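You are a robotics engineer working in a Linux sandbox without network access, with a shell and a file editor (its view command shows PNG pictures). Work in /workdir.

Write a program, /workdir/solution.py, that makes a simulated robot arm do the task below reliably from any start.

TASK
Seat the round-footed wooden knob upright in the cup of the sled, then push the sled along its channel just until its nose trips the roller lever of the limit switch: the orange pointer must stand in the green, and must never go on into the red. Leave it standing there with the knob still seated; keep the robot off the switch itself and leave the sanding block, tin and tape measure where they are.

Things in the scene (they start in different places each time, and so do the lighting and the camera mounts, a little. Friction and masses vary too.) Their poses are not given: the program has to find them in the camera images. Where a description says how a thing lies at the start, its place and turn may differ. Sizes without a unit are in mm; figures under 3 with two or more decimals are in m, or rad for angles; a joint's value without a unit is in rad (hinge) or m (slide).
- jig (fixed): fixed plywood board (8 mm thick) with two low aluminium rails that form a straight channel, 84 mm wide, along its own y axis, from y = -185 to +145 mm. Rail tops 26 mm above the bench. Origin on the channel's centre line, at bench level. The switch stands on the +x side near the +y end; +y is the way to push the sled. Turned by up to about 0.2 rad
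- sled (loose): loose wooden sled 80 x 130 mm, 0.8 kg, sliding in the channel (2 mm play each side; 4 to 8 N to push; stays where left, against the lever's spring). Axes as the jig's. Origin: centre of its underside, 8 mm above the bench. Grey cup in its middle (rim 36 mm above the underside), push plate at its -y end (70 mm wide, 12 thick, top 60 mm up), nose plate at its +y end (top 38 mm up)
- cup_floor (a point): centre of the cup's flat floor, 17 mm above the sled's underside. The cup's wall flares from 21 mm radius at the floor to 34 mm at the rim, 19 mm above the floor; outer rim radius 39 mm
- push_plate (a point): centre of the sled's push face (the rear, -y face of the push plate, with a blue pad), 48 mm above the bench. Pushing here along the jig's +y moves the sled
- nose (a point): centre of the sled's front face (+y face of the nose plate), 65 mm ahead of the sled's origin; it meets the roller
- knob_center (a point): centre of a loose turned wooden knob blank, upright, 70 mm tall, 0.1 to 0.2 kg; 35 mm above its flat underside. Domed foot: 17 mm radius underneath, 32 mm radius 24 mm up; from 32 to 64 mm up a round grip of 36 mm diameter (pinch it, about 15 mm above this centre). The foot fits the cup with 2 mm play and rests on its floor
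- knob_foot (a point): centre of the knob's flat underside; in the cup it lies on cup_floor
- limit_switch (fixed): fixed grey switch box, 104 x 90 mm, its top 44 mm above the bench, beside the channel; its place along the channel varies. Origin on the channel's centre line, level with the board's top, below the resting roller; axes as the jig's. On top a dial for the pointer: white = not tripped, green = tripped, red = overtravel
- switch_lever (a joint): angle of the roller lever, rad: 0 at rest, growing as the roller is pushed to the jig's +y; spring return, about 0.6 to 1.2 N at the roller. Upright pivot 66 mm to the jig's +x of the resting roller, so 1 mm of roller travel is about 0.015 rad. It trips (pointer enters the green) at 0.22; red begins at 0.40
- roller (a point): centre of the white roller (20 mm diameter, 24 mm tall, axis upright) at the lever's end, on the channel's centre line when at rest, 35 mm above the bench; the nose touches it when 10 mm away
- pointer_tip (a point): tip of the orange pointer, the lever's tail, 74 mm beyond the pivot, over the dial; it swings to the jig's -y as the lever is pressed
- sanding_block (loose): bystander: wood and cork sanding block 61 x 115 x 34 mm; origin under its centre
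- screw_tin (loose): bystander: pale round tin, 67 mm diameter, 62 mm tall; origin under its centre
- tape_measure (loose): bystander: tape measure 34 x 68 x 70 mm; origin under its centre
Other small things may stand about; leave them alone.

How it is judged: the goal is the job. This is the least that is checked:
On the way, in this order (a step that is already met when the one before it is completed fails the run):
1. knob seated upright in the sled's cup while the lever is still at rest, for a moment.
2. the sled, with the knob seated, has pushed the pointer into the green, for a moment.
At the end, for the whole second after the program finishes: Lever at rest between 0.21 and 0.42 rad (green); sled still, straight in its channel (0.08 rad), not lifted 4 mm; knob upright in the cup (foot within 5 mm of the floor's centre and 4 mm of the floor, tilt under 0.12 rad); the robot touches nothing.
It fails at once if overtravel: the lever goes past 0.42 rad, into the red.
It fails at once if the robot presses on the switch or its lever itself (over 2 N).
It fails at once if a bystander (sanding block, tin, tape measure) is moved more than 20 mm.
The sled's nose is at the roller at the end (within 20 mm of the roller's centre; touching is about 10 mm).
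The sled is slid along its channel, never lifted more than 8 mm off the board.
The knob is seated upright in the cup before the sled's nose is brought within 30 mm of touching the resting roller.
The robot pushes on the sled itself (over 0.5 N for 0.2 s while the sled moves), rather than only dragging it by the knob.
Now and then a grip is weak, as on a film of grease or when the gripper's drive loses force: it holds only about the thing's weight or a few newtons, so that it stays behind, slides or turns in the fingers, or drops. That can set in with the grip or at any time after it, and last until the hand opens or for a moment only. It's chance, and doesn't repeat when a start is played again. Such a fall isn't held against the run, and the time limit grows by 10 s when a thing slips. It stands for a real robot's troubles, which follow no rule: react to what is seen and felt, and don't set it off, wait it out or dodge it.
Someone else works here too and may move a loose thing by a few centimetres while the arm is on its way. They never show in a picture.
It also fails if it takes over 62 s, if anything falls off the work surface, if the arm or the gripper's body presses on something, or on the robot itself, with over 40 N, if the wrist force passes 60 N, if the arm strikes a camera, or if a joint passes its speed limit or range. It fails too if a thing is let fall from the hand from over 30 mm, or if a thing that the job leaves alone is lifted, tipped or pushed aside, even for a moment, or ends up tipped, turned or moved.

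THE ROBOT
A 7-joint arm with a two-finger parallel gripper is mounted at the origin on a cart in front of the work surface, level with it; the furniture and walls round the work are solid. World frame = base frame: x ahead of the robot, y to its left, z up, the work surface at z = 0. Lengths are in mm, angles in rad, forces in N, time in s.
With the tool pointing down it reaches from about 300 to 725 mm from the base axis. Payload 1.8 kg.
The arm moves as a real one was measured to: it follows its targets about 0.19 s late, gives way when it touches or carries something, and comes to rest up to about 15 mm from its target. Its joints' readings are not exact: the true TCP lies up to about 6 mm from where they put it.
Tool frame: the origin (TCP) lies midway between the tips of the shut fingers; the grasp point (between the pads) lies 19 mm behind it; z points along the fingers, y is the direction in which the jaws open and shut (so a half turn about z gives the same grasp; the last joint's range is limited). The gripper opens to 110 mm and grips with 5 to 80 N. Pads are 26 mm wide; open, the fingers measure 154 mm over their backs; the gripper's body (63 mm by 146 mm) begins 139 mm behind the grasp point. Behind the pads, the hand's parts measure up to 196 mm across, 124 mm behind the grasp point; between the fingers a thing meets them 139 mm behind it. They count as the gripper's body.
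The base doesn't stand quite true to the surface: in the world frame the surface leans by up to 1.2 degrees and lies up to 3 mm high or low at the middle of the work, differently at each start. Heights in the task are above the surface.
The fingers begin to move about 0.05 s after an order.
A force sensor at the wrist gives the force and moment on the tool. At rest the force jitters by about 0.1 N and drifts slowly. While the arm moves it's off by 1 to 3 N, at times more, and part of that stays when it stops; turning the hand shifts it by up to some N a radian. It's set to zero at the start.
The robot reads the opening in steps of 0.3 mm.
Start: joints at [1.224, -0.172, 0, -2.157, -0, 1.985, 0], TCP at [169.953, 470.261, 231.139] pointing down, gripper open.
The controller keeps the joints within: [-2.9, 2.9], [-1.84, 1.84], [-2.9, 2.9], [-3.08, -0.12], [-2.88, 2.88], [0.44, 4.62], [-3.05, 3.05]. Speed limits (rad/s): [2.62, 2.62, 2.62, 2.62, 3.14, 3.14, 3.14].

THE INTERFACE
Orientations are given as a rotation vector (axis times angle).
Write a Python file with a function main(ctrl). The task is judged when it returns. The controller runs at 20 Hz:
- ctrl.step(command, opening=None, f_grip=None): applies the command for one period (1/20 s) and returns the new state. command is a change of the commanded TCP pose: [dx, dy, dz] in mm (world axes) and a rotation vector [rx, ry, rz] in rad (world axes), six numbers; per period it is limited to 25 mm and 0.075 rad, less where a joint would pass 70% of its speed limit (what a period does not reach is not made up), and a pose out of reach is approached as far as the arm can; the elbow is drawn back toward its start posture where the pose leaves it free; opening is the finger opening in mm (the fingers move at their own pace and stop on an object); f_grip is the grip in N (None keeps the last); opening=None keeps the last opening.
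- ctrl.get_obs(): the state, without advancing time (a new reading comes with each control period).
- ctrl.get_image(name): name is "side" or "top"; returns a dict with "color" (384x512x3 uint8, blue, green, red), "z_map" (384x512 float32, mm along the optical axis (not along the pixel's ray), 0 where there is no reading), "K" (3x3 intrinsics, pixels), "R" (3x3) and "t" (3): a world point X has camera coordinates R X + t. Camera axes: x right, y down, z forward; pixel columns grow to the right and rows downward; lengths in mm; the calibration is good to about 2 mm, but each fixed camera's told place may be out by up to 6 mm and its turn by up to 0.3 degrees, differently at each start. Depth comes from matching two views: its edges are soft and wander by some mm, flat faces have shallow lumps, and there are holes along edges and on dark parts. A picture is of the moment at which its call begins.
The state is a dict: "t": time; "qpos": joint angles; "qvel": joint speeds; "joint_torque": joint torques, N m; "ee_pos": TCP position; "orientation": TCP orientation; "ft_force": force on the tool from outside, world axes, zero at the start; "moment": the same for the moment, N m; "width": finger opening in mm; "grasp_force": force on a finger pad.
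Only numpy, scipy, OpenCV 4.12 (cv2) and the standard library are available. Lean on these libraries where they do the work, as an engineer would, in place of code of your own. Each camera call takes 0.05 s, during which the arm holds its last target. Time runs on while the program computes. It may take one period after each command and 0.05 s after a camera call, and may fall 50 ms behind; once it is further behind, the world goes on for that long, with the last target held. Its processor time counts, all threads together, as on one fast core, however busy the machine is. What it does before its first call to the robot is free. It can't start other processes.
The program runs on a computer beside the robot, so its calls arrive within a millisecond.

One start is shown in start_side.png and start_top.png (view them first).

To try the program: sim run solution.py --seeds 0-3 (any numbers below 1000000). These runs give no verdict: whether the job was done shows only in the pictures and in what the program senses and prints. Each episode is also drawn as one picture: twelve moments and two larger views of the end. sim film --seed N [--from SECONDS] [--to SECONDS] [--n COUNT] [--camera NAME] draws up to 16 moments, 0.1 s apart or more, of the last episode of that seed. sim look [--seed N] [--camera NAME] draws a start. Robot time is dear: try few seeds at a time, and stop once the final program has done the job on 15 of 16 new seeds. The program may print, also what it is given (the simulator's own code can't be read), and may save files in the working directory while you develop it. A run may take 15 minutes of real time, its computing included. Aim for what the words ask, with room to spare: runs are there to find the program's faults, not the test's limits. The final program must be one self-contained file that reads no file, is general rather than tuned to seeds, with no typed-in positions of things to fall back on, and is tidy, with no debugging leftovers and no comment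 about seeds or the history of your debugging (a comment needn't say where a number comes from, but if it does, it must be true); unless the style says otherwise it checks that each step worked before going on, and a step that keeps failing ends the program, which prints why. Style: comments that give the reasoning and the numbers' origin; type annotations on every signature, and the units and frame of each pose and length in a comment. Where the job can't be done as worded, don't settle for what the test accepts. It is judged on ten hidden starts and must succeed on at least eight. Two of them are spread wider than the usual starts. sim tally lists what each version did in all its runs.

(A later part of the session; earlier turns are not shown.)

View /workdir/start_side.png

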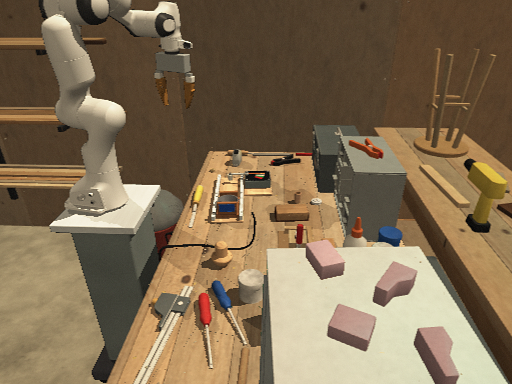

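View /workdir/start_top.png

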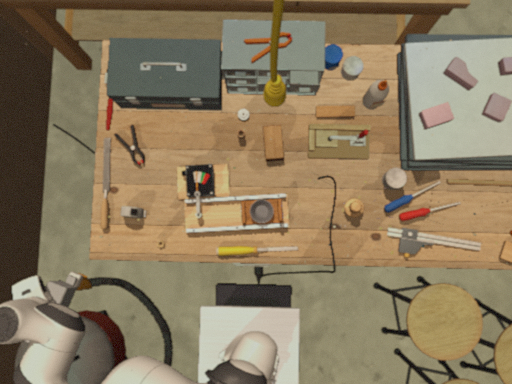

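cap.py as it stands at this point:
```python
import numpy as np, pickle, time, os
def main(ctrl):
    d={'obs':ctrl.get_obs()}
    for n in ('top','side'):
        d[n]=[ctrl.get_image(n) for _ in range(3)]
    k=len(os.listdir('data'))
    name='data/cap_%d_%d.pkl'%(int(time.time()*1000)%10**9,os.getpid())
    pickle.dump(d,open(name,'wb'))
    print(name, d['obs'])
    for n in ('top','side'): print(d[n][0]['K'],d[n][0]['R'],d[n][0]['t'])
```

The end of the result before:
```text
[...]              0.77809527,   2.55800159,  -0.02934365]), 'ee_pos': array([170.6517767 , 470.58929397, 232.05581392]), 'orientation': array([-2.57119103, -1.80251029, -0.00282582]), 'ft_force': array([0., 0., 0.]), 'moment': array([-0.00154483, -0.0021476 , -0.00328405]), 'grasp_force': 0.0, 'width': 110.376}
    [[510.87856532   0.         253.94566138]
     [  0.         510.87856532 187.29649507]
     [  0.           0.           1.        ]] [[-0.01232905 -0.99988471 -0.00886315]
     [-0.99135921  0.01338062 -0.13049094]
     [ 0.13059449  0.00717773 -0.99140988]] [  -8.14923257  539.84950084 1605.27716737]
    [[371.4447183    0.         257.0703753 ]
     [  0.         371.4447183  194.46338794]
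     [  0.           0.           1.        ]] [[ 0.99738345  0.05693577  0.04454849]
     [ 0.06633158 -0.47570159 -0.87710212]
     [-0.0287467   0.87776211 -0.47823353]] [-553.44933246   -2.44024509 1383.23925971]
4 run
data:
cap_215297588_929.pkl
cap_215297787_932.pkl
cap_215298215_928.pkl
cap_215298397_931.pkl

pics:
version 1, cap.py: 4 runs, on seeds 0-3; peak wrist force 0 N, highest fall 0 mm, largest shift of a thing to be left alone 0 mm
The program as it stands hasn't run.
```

```bash
cd /workdir; sed -i '/print(d\[n\]/d; s/print(name, d\[.obs.\])/print(name)/' cap.py; sim run cap.py --seeds 4-11 | grep -E 'seed|data' | paste - - | awk '{sub(":","",$2); print $2,$NF}' | while read s f; do mv $f data/s$s.pkl; done
mv data/*787_932.pkl data/s0.pkl;mv data/*588_929.pkl data/s1.pkl;mv data/*215_928.pkl data/s2.pkl;mv data/*397_931.pkl data/s3.pkl; ls data
cat > v1.py <<'E'
import pickle,cv2,numpy as np
ims=[]
for s in range(12):
    d=pickle.load(open(f'data/s{s}.pkl','rb'))
    ims.append(cv2.resize(d['top'][0]['color'][70:290,80:440],None,fx=1.7,fy=1.7,interpolation=cv2.INTER_CUBIC))
cv2.imwrite('a.png',np.vstack([np.hstack(ims[i:i+3]) for i in range(0,12,3)]))
d=pickle.load(open('data/s0.pkl','rb'))
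im=d['top'][0]
def cloud(im):
    v,u=np.mgrid[:384,:512];z=im['z_map'];K=im['K']
    P=np.stack([(u-K[0,2])/K[0,0]*z,(v-K[1,2])/K[1,1]*z,z],-1)
    return (P-im['t'])@im['R']
o=[]
for n,sl in (('top',np.s_[150:250,165:385]),('side',np.s_[160:280,150:370])):
    im=d[n][0];P=cloud(im)
    h=cv2.applyColorMap(np.clip((P[...,2]+10)*3,0,255).astype('u1'),cv2.COLORMAP_TURBO);h[im['z_map']==0]=0
    o+= [cv2.resize(im['color'][sl],None,fx=4,fy=4,interpolation=cv2.INTER_NEAREST),cv2.resize(h[sl],None,fx=4,fy=4,interpolation=cv2.INTER_NEAREST)]
    print(np.nanstd(np.where(im['z_map']>0,d[n][0]['z_map']-d[n][1]['z_map'],np.nan)[sl]), np.median(np.abs(d[n][0]['z_map']-d[n][1]['z_map'])[sl]),np.std(d[n][0]['color'][sl]*1.-d[n][1]['color'][sl]))
cv2.imwrite('b.png',np.vstack([np.hstack(o[:2]),np.hstack(o[2:])]))
E
python3 v1.py
```

View /workdir/a.png

View /workdir/b.png

```text
s0.pkl
s1.pkl
s10.pkl
s11.pkl
s2.pkl
s3.pkl
s4.pkl
s5.pkl
s6.pkl
s7.pkl
s8.pkl
s9.pkl
111.268555 4.2026978 2.8106837110485623
254.02917 3.5457153 2.214668196072675
```

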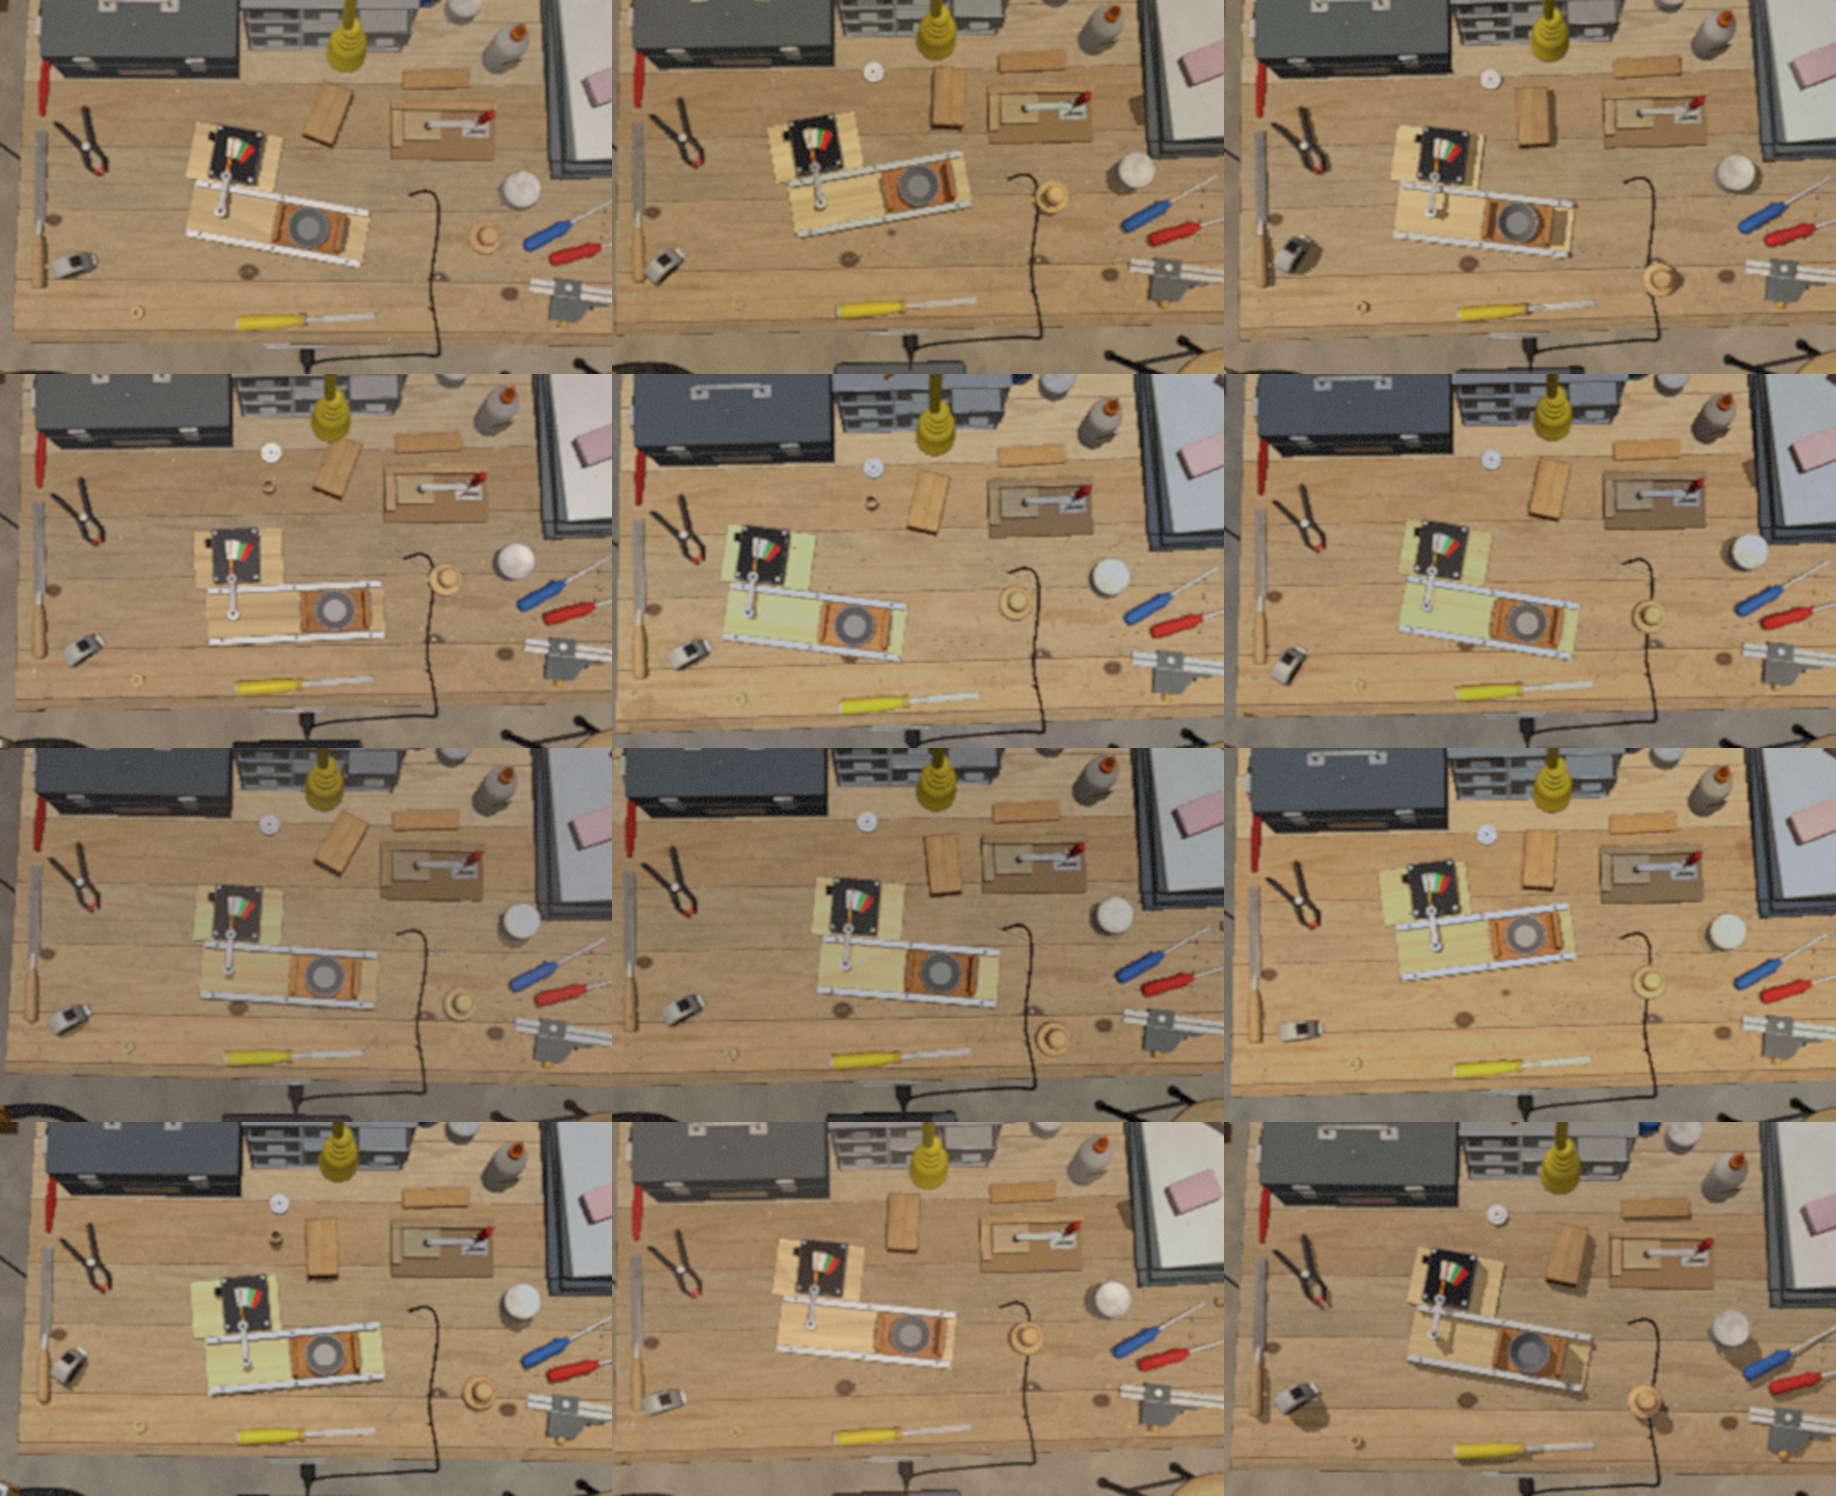

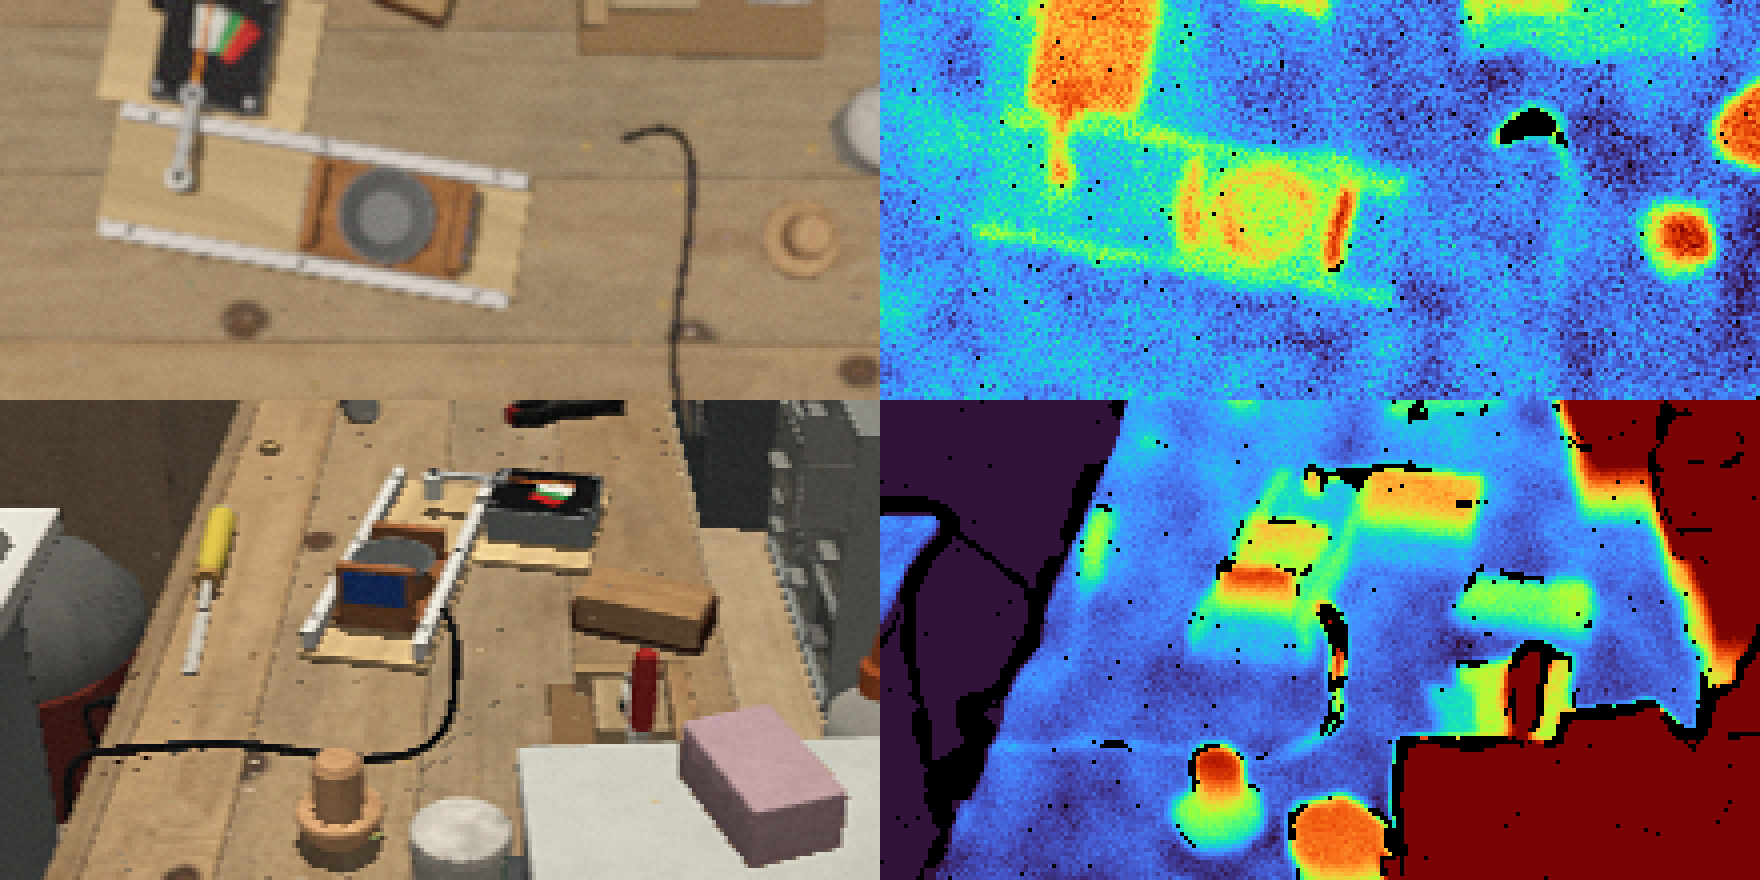

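```bash
cd /workdir; cat > v2.py <<'E'
import pickle,cv2,numpy as np
def ortho(im,col,xs,ys,z):
    X,Y=np.meshgrid(xs,ys,indexing='ij');P=np.stack([X,Y,np.full_like(X,z)],-1)@im['R'].T+im['t']
    u=P@im['K'].T;return cv2.remap(col,(u[...,0]/u[...,2]).astype('f4'),(u[...,1]/u[...,2]).astype('f4'),cv2.INTER_CUBIC)
o=[]
for s in (0,2,4,10,11,6):
    d=pickle.load(open(f'data/s{s}.pkl','rb'));im=d['top'][0]
    col=np.mean([i['color'] for i in d['top']],0).astype('u1')
    o.append(ortho(im,col,np.arange(680,330,-.66),np.arange(260,-360,-.66),40))
cv2.imwrite('a.png',np.vstack([np.hstack(o[i:i+2]) for i in (0,2,4)]))
E
python3 v2.py; sim look --seed 0; ls pics
```

View /workdir/a.png

```text
picture: /workdir/pics/look_1.png
look_1.png
```

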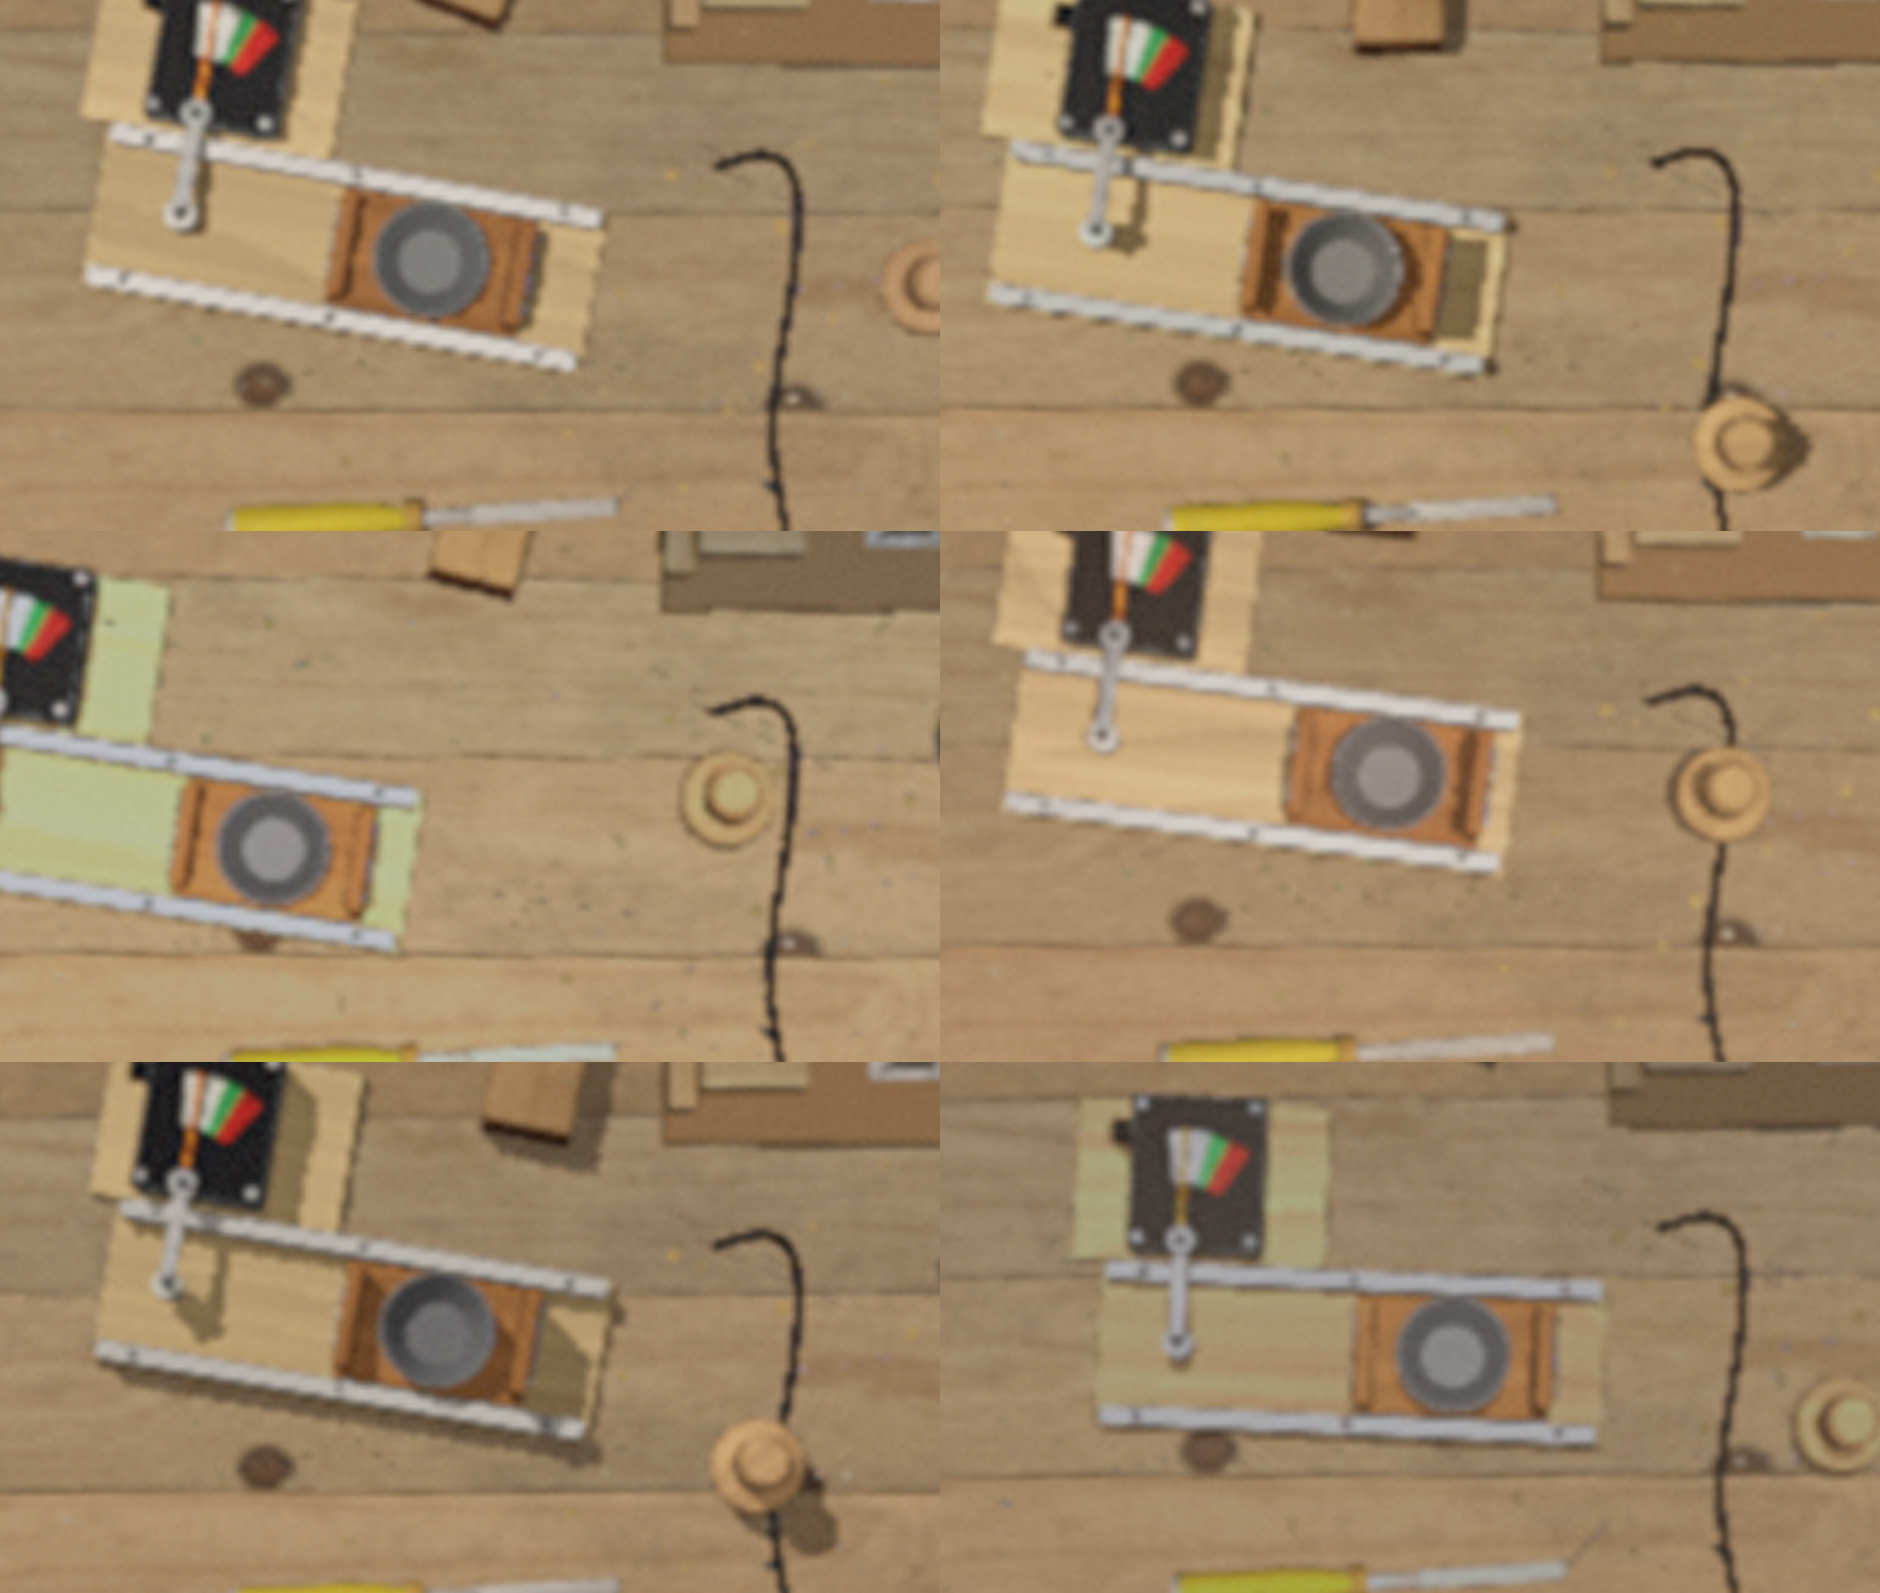

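```bash
cd /workdir; cat > v3.py <<'E'
import pickle,cv2,numpy as np
def cloud(im):
    v,u=np.mgrid[:384,:512];z=im['z_map'];K=im['K']
    P=np.stack([(u-K[0,2])/K[0,0]*z,(v-K[1,2])/K[1,1]*z,z],-1)
    return (P-im['t'])@im['R']
d=pickle.load(open('data/s0.pkl','rb'));im=d['top'][0];P=cloud(im)
np.set_printoptions(linewidth=250)
ys=np.arange(500,-800,-50);print('    ',ys)
for x in range(950,150,-50):
    r=[]
    for y in ys:
        m=(abs(P[...,0]-x)<25)&(abs(P[...,1]-y)<25)&(im['z_map']>0)
        r.append(int(np.percentile(P[m][:,2],95)) if m.any() else -1)
    print(x,'',np.array(r))
for n in('top','side'): print(-d[n][0]['R'].T@d[n][0]['t'])
E
python3 v3.py
cat > ex.py <<'E'
import numpy as np, pickle
from scipy.spatial.transform import Rotation as Ro
def main(ctrl):
    o=ctrl.get_obs();log=[];shots=[]
    cp=o['ee_pos'].copy();cr=Ro.from_rotvec(o['orientation'])
    def ori(t): return Ro.from_euler('x',t)*Ro.from_euler('z',np.pi/2)*Ro.from_euler('x',np.pi)
    def go(p,r,T,w,hold=20):
        nonlocal cp,cr
        p0=cp.copy();dr=(r*cr.inv()).as_rotvec();n=int(T*20);s0=0
        for i in range(1,n+hold+1):
            u=min(i/n,1);s=u*u*(3-2*u)
            o=ctrl.step(np.r_[(p-p0)*(s-s0),dr*(s-s0)],w);s0=s;log.append((p0+(p-p0)*s,o))
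        cp=np.array(p,float);cr=r
        print(p,np.round(o['ee_pos']-p,1),np.round((Ro.from_rotvec(o['orientation'])*r.inv()).as_rotvec(),3),np.round(o['qpos'],2),np.round(o['ft_force'],1))
    def shot(): shots.append({'obs':ctrl.get_obs(),'top':ctrl.get_image('top'),'side':ctrl.get_image('side')})
    shot()
    go(np.array([450,100,220.]),ori(.45),2,70)
    go(np.array([450,-260,130.]),ori(.45),2,70);shot()
    go(np.array([450,-260,130.]),ori(.45),.3,0);shot()
    for d in ([3,0,0],[6,0,0],[6,3,0],[6,6,0],[6,6,3],[0,0,0]): go(np.array([450,-260,130.])+d,ori(.45),.2,0,14)
    go(np.array([480,-40,130.]),ori(.45),1.5,36);shot()
    go(np.array([480,60,130.]),ori(.45),1,0);shot()
    pickle.dump((log,shots),open('data/ex.pkl','wb'))
E
sim run ex.py --seeds 0
cat > v4.py <<'E'
import pickle,cv2,numpy as np
log,sh=pickle.load(open('data/ex.pkl','rb'))
rows=[]
for n in ('top','side'):
    r=[]
    for s in sh[1:]:
        im=s[n];u=im['K']@(im['R']@s['obs']['ee_pos']+im['t']);u=u[:2]/u[2];a,b=u.astype(int)
        c=cv2.resize(im['color'][b-50:b+50,a-45:a+45],None,fx=5,fy=5,interpolation=cv2.INTER_CUBIC)
        cv2.circle(c,(int((u[0]-a+45.5)*5),int((u[1]-b+50.5)*5)),3,(255,0,0),-1);r.append(c)
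    rows.append(np.hstack(r))
cv2.imwrite('a.png',np.vstack(rows))
E
python3 v4.py
```

View /workdir/a.png

```text
     [ 500  450  400  350  300  250  200  150  100   50    0  -50 -100 -150 -200 -250 -300 -350 -400 -450 -500 -550 -600 -650 -700 -750]
950  [ 36 176 178 181 178 177 176 179 251 256 266 267 338 255 254  91  63  65  10 172 178 180 181 179 178 178]
900  [ 48 179 180 190 193 189 178 178 254 255 262 266 451 255 253  15  59  57  35 174 176 178 217 198 178 210]
850  [ 42 180 179 180 176 179 177 180 237 251 249 254 541 249 248   8  10 146 180 173 178 177 217 215 177 197]
800  [ 31 176 179 177 174 175 172 174 170   9   8  36 558 215 192  19  16 118 136  36 180 193 180 180 203 204]
750  [ 26  21  23  15  17  14  12  16  12  14   8  48  43   9  46  45  41  46  19 152 216 215 203 178 205 206]
700  [ 19  27  24  14  17  12  22  52  54  35  34  49  39   8  45  55  51 114  14 144 213 210 182 180 178 178]
650  [  17   19   28   20   14   14   21   55   58   49   12 1050   12    8   28   27   25   24   18   25  178  181  180  177  178  178]
600  [  18   18   22   18   15   19   27   58   57   28   12 1132   13    7   14   22    8   11   62   60  170  151  151  146  149  145]
550  [21 21 16 11 12 17 22 46 23 43 44 46 37 19 12 18  7  8 62 59 11 10  7 15 16 14]
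500  [26 16 16 17 12 12 27 27 27 50 49 49 62 14 10 13 12 68 21 31 30 14  7  4  2  7]
450  [37 65 77 17 19 15 13 13 18 25 33 31 25  9 12 11  7 37  6 18 24 26  8  0  0  5]
400  [42 51 69 16 12 12 13 16 13 12 13  9 13 10 13 11  7  7  4 11 18 19 10  8  4  4]
350  [18 18 18 17 14 13 16 12 37 35 30 15 12 10 12 12  9  7  7 13 24 20 10  9  8  5]
300  [16 19 19 17 10 11 14 13 21 21 13 12 12 11  7 11  8  3  3  4 10  4  6  1  0  4]
250  [ 515  509  452 -820 -643 -686 -813 -790 -474 -441  -97 -274 -639 -624 -418 -652 -304 -374 -682 -827 -531 -546 -556 -459 -442 -725]
200  [ 650  661  642  620 -828 -830 -832 -827 -819 -845 -826 -660 -813 -759 -825 -816 -837 -821 -816 -837 -846 -839 -270 -263 -266 -266]
[ 357.78325252  -17.05093966 1651.87041415]
[  606.19178193 -1184.8237597    666.7863905 ]
seed 0: ran (19.34 s, 0.34 s of it while the program computed)
  peaks (forces smoothed over 0.04 s; joint_speed as a share of its limit): {'wrist_N': 1.39, 'joint_speed': 0.38}
  printed:
    [450. 100. 220.] [ 1.8 -0.  -0.9] [-0.003 -0.02  -0.011] [ 0.73 -0.42 -0.74 -2.4   0.19  2.12 -1.63] [-1.4  0.1  2. ]
    [ 450. -260.  130.] [ 3.2  1.7 -5.9] [ 0.003 -0.015  0.007] [-0.32  0.3  -0.45 -1.9   0.47  1.81 -2.54] [-1.7  0.1  2.1]
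    [ 450. -260.  130.] [ 0.7  5.5 -2.6] [ 0.017 -0.009  0.011] [-0.51  0.27 -0.23 -1.9   0.41  1.81 -2.5 ] [-1.6 -0.3  2.2]
    [ 453. -260.  130.] [-0.3  6.5 -1.3] [ 0.02  -0.008  0.012] [-0.6   0.27 -0.14 -1.89  0.39  1.81 -2.48] [-1.7 -0.2  2.3]
    [ 456. -260.  130.] [-0.8  6.9 -0.2] [ 0.019 -0.009  0.012] [-0.66  0.27 -0.07 -1.88  0.38  1.82 -2.47] [-1.8 -0.3  2.4]
    [ 456. -257.  130.] [ 0.6  5.7 -0.1] [ 0.02  -0.009  0.012] [-0.69  0.27 -0.03 -1.88  0.37  1.82 -2.46] [-1.7 -0.5  2.5]
    [ 456. -254.  130.] [2.  4.6 0.1] [ 0.02  -0.008  0.013] [-0.72  0.27  0.   -1.88  0.36  1.82 -2.45] [-1.8 -0.3  2.3]
    [ 456. -254.  133.] [ 2.4  4.3 -0.8] [ 0.019 -0.01   0.012] [-0.74  0.27  0.02 -1.88  0.36  1.82 -2.45] [-1.7 -0.3  2.1]
    [ 450. -260.  130.] [3.7 3.6 1.8] [ 0.015 -0.007  0.004] [-0.76  0.27  0.03 -1.88  0.35  1.82 -2.45] [-1.5 -0.3  2.3]
    [480. -40. 130.] [-1.2 -2.9 -1.2] [0.001 0.01  0.025] [-0.5   0.03  0.15 -2.23  0.46  2.03 -2.2 ] [-1.8 -0.4  2.2]
    [480.  60. 130.] [-0.1 -2.6 -1.3] [0.    0.009 0.025] [-0.28 -0.04  0.13 -2.33  0.54  2.13 -2.06] [-1.9 -0.5  1.9]
seed 0 drawn, picture: /workdir/pics/film_13_0.png
1 run
```

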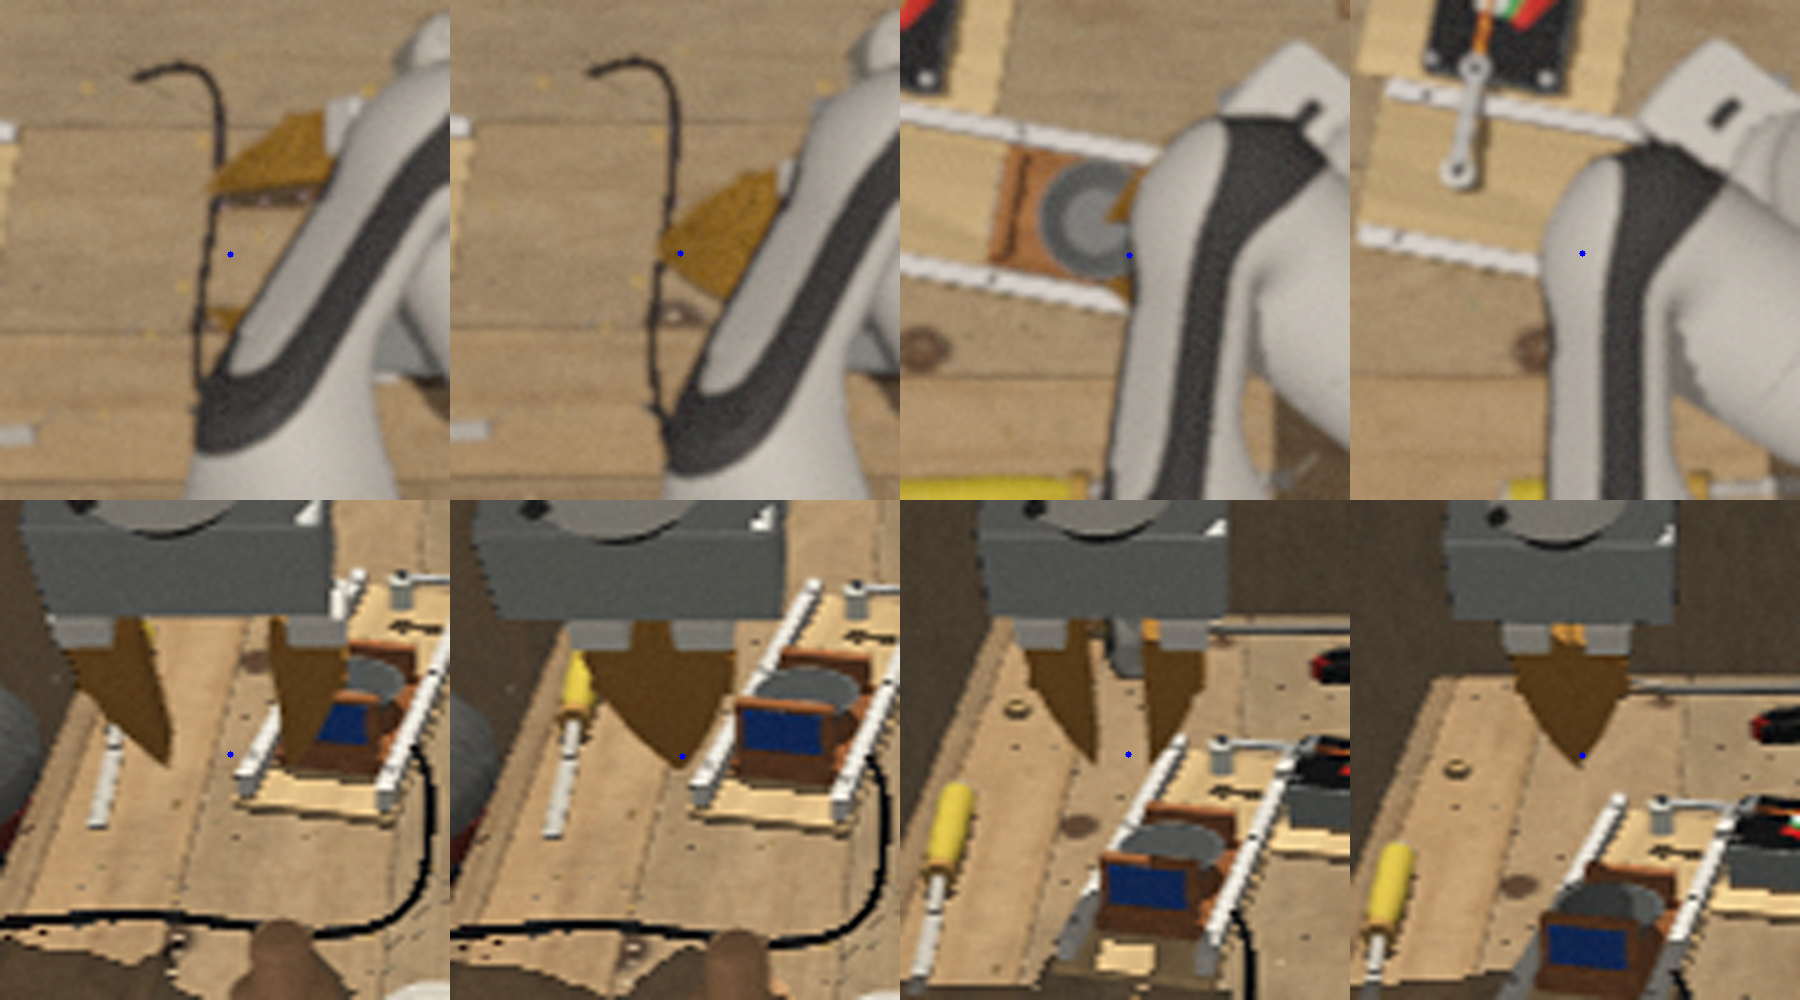

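View /workdir/pics/film_13_0.png

```bash
cd /workdir; cat > v5.py <<'E'
import pickle,numpy as np
np.set_printoptions(precision=1,suppress=True,linewidth=200)
log,sh=pickle.load(open('data/ex.pkl','rb'))
for i,(p,o) in enumerate(log):
    if i>=60 and i%3==0: print(round(o['t'],2),p,o['ee_pos']-p,o['ft_force'])
E
python3 v5.py; python3 -c "import matplotlib"
```

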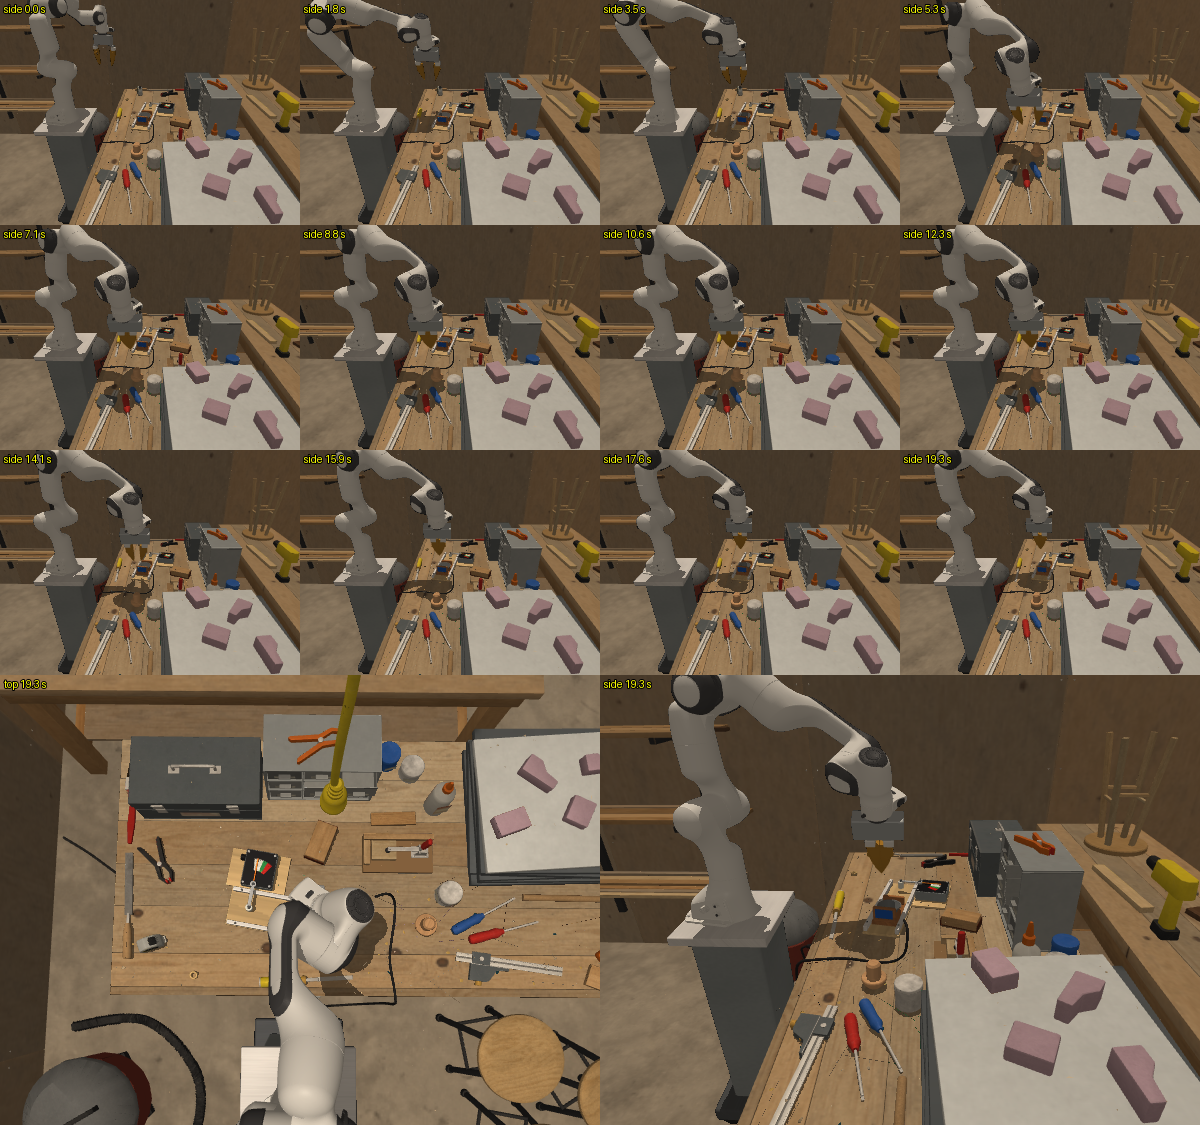

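```text
3.15 [450.   99.3 219.8] [ 1.8  0.5 -0.7] [-1.4 -0.2  1.8]
3.3 [450.   89.9 217.5] [1.7 9.1 1.3] [-1.5  0.2  2.1]
3.45 [450.   70.8 212.7] [ 1.5 21.6  4. ] [-2.1  0.8  2.9]
3.6 [450.   43.8 205.9] [ 1.1 31.7  6.3] [-2.3  0.6  1.1]
3.75 [450.   10.6 197.7] [ 0.4 39.5  8.7] [-1.7  0.6  1.9]
3.9 [450.  -26.7 188.3] [-0.4 45.  10.6] [-1.4 -0.3  1. ]
4.05 [450.  -66.5 178.4] [-1.6 48.4 12.3] [-1.4 -0.   2.4]
4.2 [ 450.  -106.9  168.3] [-2.9 50.5 14. ] [-0.8 -1.   3. ]
4.35 [ 450.  -146.1  158.5] [-4.  50.7 15.6] [-1.6 -1.   1. ]
4.5 [ 450.  -182.2  149.4] [-4.4 48.2 16.6] [-1.6 -0.1  1.3]
4.65 [ 450.  -213.5  141.6] [-4.9 41.6 16.1] [-1.1 -0.6  1.6]
4.8 [ 450.  -238.1  135.5] [-5.1 32.4 13.6] [-2.2 -1.1  1.5]
4.95 [ 450.  -254.2  131.4] [-5.  21.6  8.8] [-1.3 -0.6  2. ]
5.1 [ 450. -260.  130.] [-5.   8.3  2.6] [-2.6 -0.6  0.9]
5.25 [ 450. -260.  130.] [-3.7 -1.  -2.3] [-1.7 -1.7  2. ]
5.4 [ 450. -260.  130.] [-0.5 -1.  -3.6] [-2.   0.3  1.5]
5.55 [ 450. -260.  130.] [ 2.5  0.8 -3.7] [-1.6  0.   2.6]
5.7 [ 450. -260.  130.] [ 3.9  1.7 -4.3] [-1.8 -0.2  2.2]
5.85 [ 450. -260.  130.] [ 3.8  1.6 -5.2] [-1.7 -0.2  2. ]
6.0 [ 450. -260.  130.] [ 3.5  1.5 -5.8] [-1.4 -0.1  2.3]
6.25 [ 450. -260.  130.] [ 3.   2.1 -5.4] [-1.8 -0.2  2.1]
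6.4 [ 450. -260.  130.] [ 2.9  2.3 -4.8] [-1.7 -0.2  2. ]
6.55 [ 450. -260.  130.] [ 2.6  3.1 -4.4] [-2.  -0.3  2.1]
6.7 [ 450. -260.  130.] [ 2.3  3.6 -4.1] [-1.5 -0.   2.3]
6.85 [ 450. -260.  130.] [ 1.9  4.  -3.8] [-1.6 -0.1  2.3]
7.0 [ 450. -260.  130.] [ 1.5  4.3 -3.5] [-1.9  0.1  2.2]
7.15 [ 450. -260.  130.] [ 1.3  4.7 -3.2] [-1.9  0.1  2.4]
7.3 [ 450. -260.  130.] [ 1.   5.1 -2.9] [-1.8 -0.1  2.1]
7.45 [ 450. -260.  130.] [ 0.7  5.4 -2.6] [-1.7 -0.1  2.1]
7.7 [ 451.5 -260.   130. ] [-1.1  5.7 -2.2] [-1.6 -0.1  2.1]
7.85 [ 453. -260.  130.] [-1.9  6.  -1.9] [-1.5 -0.1  2.1]
8.0 [ 453. -260.  130.] [-0.5  6.7 -1.1] [-1.8 -0.2  2.3]
8.15 [ 453. -260.  130.] [-0.   6.9 -1. ] [-1.7 -0.   2.3]
8.3 [ 453. -260.  130.] [-0.1  6.6 -1.1] [-1.6 -0.2  2.2]
8.45 [ 453. -260.  130.] [-0.3  6.5 -1.3] [-1.8 -0.2  2.5]
8.6 [ 454.5 -260.   130. ] [-1.7  6.4 -1.4] [-1.8 -0.2  2.3]
8.75 [ 456. -260.  130.] [-2.5  6.7 -1.1] [-1.6 -0.1  2.3]
8.9 [ 456. -260.  130.] [-1.1  7.1 -0.3] [-1.8 -0.3  2.2]
9.05 [ 456. -260.  130.] [-0.5  7.3 -0. ] [-1.9 -0.4  2.3]
9.2 [ 456. -260.  130.] [-0.6  7.1 -0.1] [-1.9 -0.4  2.3]
9.35 [ 456. -260.  130.] [-0.7  6.9 -0.1] [-1.8 -0.3  2.3]
9.5 [ 456.  -258.5  130. ] [-0.7  5.4 -0.2] [-2.  -0.3  2.3]
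9.65 [ 456. -257.  130.] [-0.3  4.5 -0.2] [-1.8 -0.8  2.4]
9.8 [ 456. -257.  130.] [ 0.5  5.6 -0.1] [-1.8 -0.3  2.3]
9.95 [ 456. -257.  130.] [ 0.9  6.1 -0.2] [-1.8 -0.4  2.6]
10.1 [ 456. -257.  130.] [ 0.8  5.9 -0.1] [-1.8 -0.4  2.5]
10.25 [ 456. -257.  130.] [ 0.6  5.7 -0.1] [-2.  -0.4  2.6]
10.4 [ 456.  -255.5  130. ] [ 0.6  4.2 -0.1] [-1.8 -0.4  2.5]
10.55 [ 456. -254.  130.] [ 1.1  3.3 -0.1] [-1.7 -0.4  2.5]
10.7 [ 456. -254.  130.] [ 1.9  4.5 -0. ] [-1.4 -0.3  2.6]
10.85 [ 456. -254.  130.] [2.3 4.9 0. ] [-1.8 -0.2  2.5]
11.0 [ 456. -254.  130.] [2.2 4.8 0. ] [-1.6 -0.2  2.2]
11.15 [ 456. -254.  130.] [2.  4.6 0.1] [-1.9 -0.3  2.2]
11.3 [ 456.  -254.   131.5] [ 2.   4.6 -1.4] [-1.9 -0.3  2.4]
11.45 [ 456. -254.  133.] [ 2.1  4.6 -2.7] [-1.9 -0.3  2. ]
11.6 [ 456. -254.  133.] [ 2.3  4.5 -1.7] [-2.  -0.2  2.3]
11.75 [ 456. -254.  133.] [ 2.5  4.3 -0.9] [-1.7 -0.4  2.4]
11.9 [ 456. -254.  133.] [ 2.4  4.3 -0.8] [-1.6 -0.2  2.2]
12.05 [ 456. -254.  133.] [ 2.4  4.3 -0.8] [-1.8 -0.2  2.1]
12.2 [ 453.  -257.   131.5] [5.4 7.3 0.7] [-1.5 -0.1  2.4]
12.35 [ 450. -260.  130.] [6.9 8.3 2. ] [-1.3  0.5  2.1]
12.5 [ 450. -260.  130.] [4.1 4.1 1.7] [-1.7  0.1  2.2]
12.65 [ 450. -260.  130.] [3.1 2.4 1.7] [-1.7 -0.2  2.3]
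12.8 [ 450. -260.  130.] [3.4 3.  1.7] [-1.6  0.2  2.3]
12.95 [ 450. -260.  130.] [3.7 3.6 1.7] [-1.6 -0.2  2.4]
13.1 [ 450.4 -257.2  130. ] [3.3 0.9 1.8] [-1.5 -0.2  2.2]
13.25 [ 452.2 -243.7  130. ] [  1.8 -11.4   1.6] [-1.8 -0.8  2.4]
13.4 [ 455.3 -221.4  130. ] [  0.1 -25.8   0.1] [-1.8 -1.   2.1]
13.55 [ 459.1 -193.   130. ] [ -1.6 -37.5  -1.9] [-2.2 -0.4  2.1]
13.7 [ 463.5 -161.   130. ] [ -2.1 -43.6  -2.8] [-1.9 -0.9  1.9]
13.85 [ 468.  -128.1  130. ] [ -1.  -43.7  -2.4] [-2.5 -0.3  2.8]
14.0 [472.2 -97.  130. ] [ -0.4 -40.3  -1.8] [-2.1  0.6  3.6]
14.15 [475.9 -70.3 130. ] [ -0.5 -34.4  -1.5] [-2.   1.5  2.1]
14.3 [478.5 -50.7 130. ] [ -0.6 -25.9  -1.4] [-1.7  0.8  2.5]
14.45 [479.9 -40.7 130. ] [ -0.5 -14.6  -1.3] [-1.8  0.8  1.7]
14.6 [480. -40. 130.] [-0.3 -3.4 -1.2] [-1.8  0.8  2.1]
14.75 [480. -40. 130.] [-0.8 -0.7 -1.1] [-1.9  0.1  2.1]
14.9 [480. -40. 130.] [-1.1 -2.1 -1.1] [-2.  -0.5  2. ]
15.05 [480. -40. 130.] [-1.2 -3.2 -1.2] [-1.9 -0.4  2.4]
15.2 [480. -40. 130.] [-1.2 -3.2 -1.2] [-1.9 -0.4  2.3]
15.35 [480. -40. 130.] [-1.2 -2.9 -1.2] [-1.8 -0.4  2.2]
15.5 [480. -40. 130.] [-1.2 -2.9 -1.2] [-1.8 -0.4  2.2]
15.75 [480.  -33.9 130. ] [-1.2 -8.8 -1.3] [-1.6 -0.6  2.1]
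15.9 [480.  -18.4 130. ] [ -0.5 -20.6  -1.5] [-1.6 -0.8  2. ]
16.05 [480.    2.5 130. ] [  0.6 -29.2  -2. ] [-1.6 -1.6  2.3]
16.2 [480.   24.8 130. ] [  1.5 -31.4  -2.2] [-1.9 -1.2  1.4]
16.35 [480.   44.4 130. ] [  2.  -27.2  -2.1] [-1.6 -0.8  2.1]
16.5 [480.   57.2 130. ] [  1.7 -18.3  -1.8] [-1.6  0.5  2.4]
16.65 [480.  60. 130.] [ 0.7 -6.5 -1.5] [-1.9  0.5  2.3]
16.8 [480.  60. 130.] [-0.1 -1.1 -1.4] [-1.6  0.3  2.1]
16.95 [480.  60. 130.] [-0.3 -1.6 -1.4] [-1.7 -0.5  2.1]
17.1 [480.  60. 130.] [-0.2 -2.9 -1.4] [-1.5 -0.2  2.5]
17.25 [480.  60. 130.] [-0.2 -3.1 -1.3] [-2.  -0.2  2.3]
17.4 [480.  60. 130.] [-0.2 -2.8 -1.3] [-1.9 -0.3  2.3]
17.55 [480.  60. 130.] [-0.1 -2.6 -1.3] [-1.8 -0.3  1.9]
Traceback (most recent call last):
  File "<string>", line 1, in <module>
    import matplotlib
ModuleNotFoundError: No module named 'matplotlib'
```

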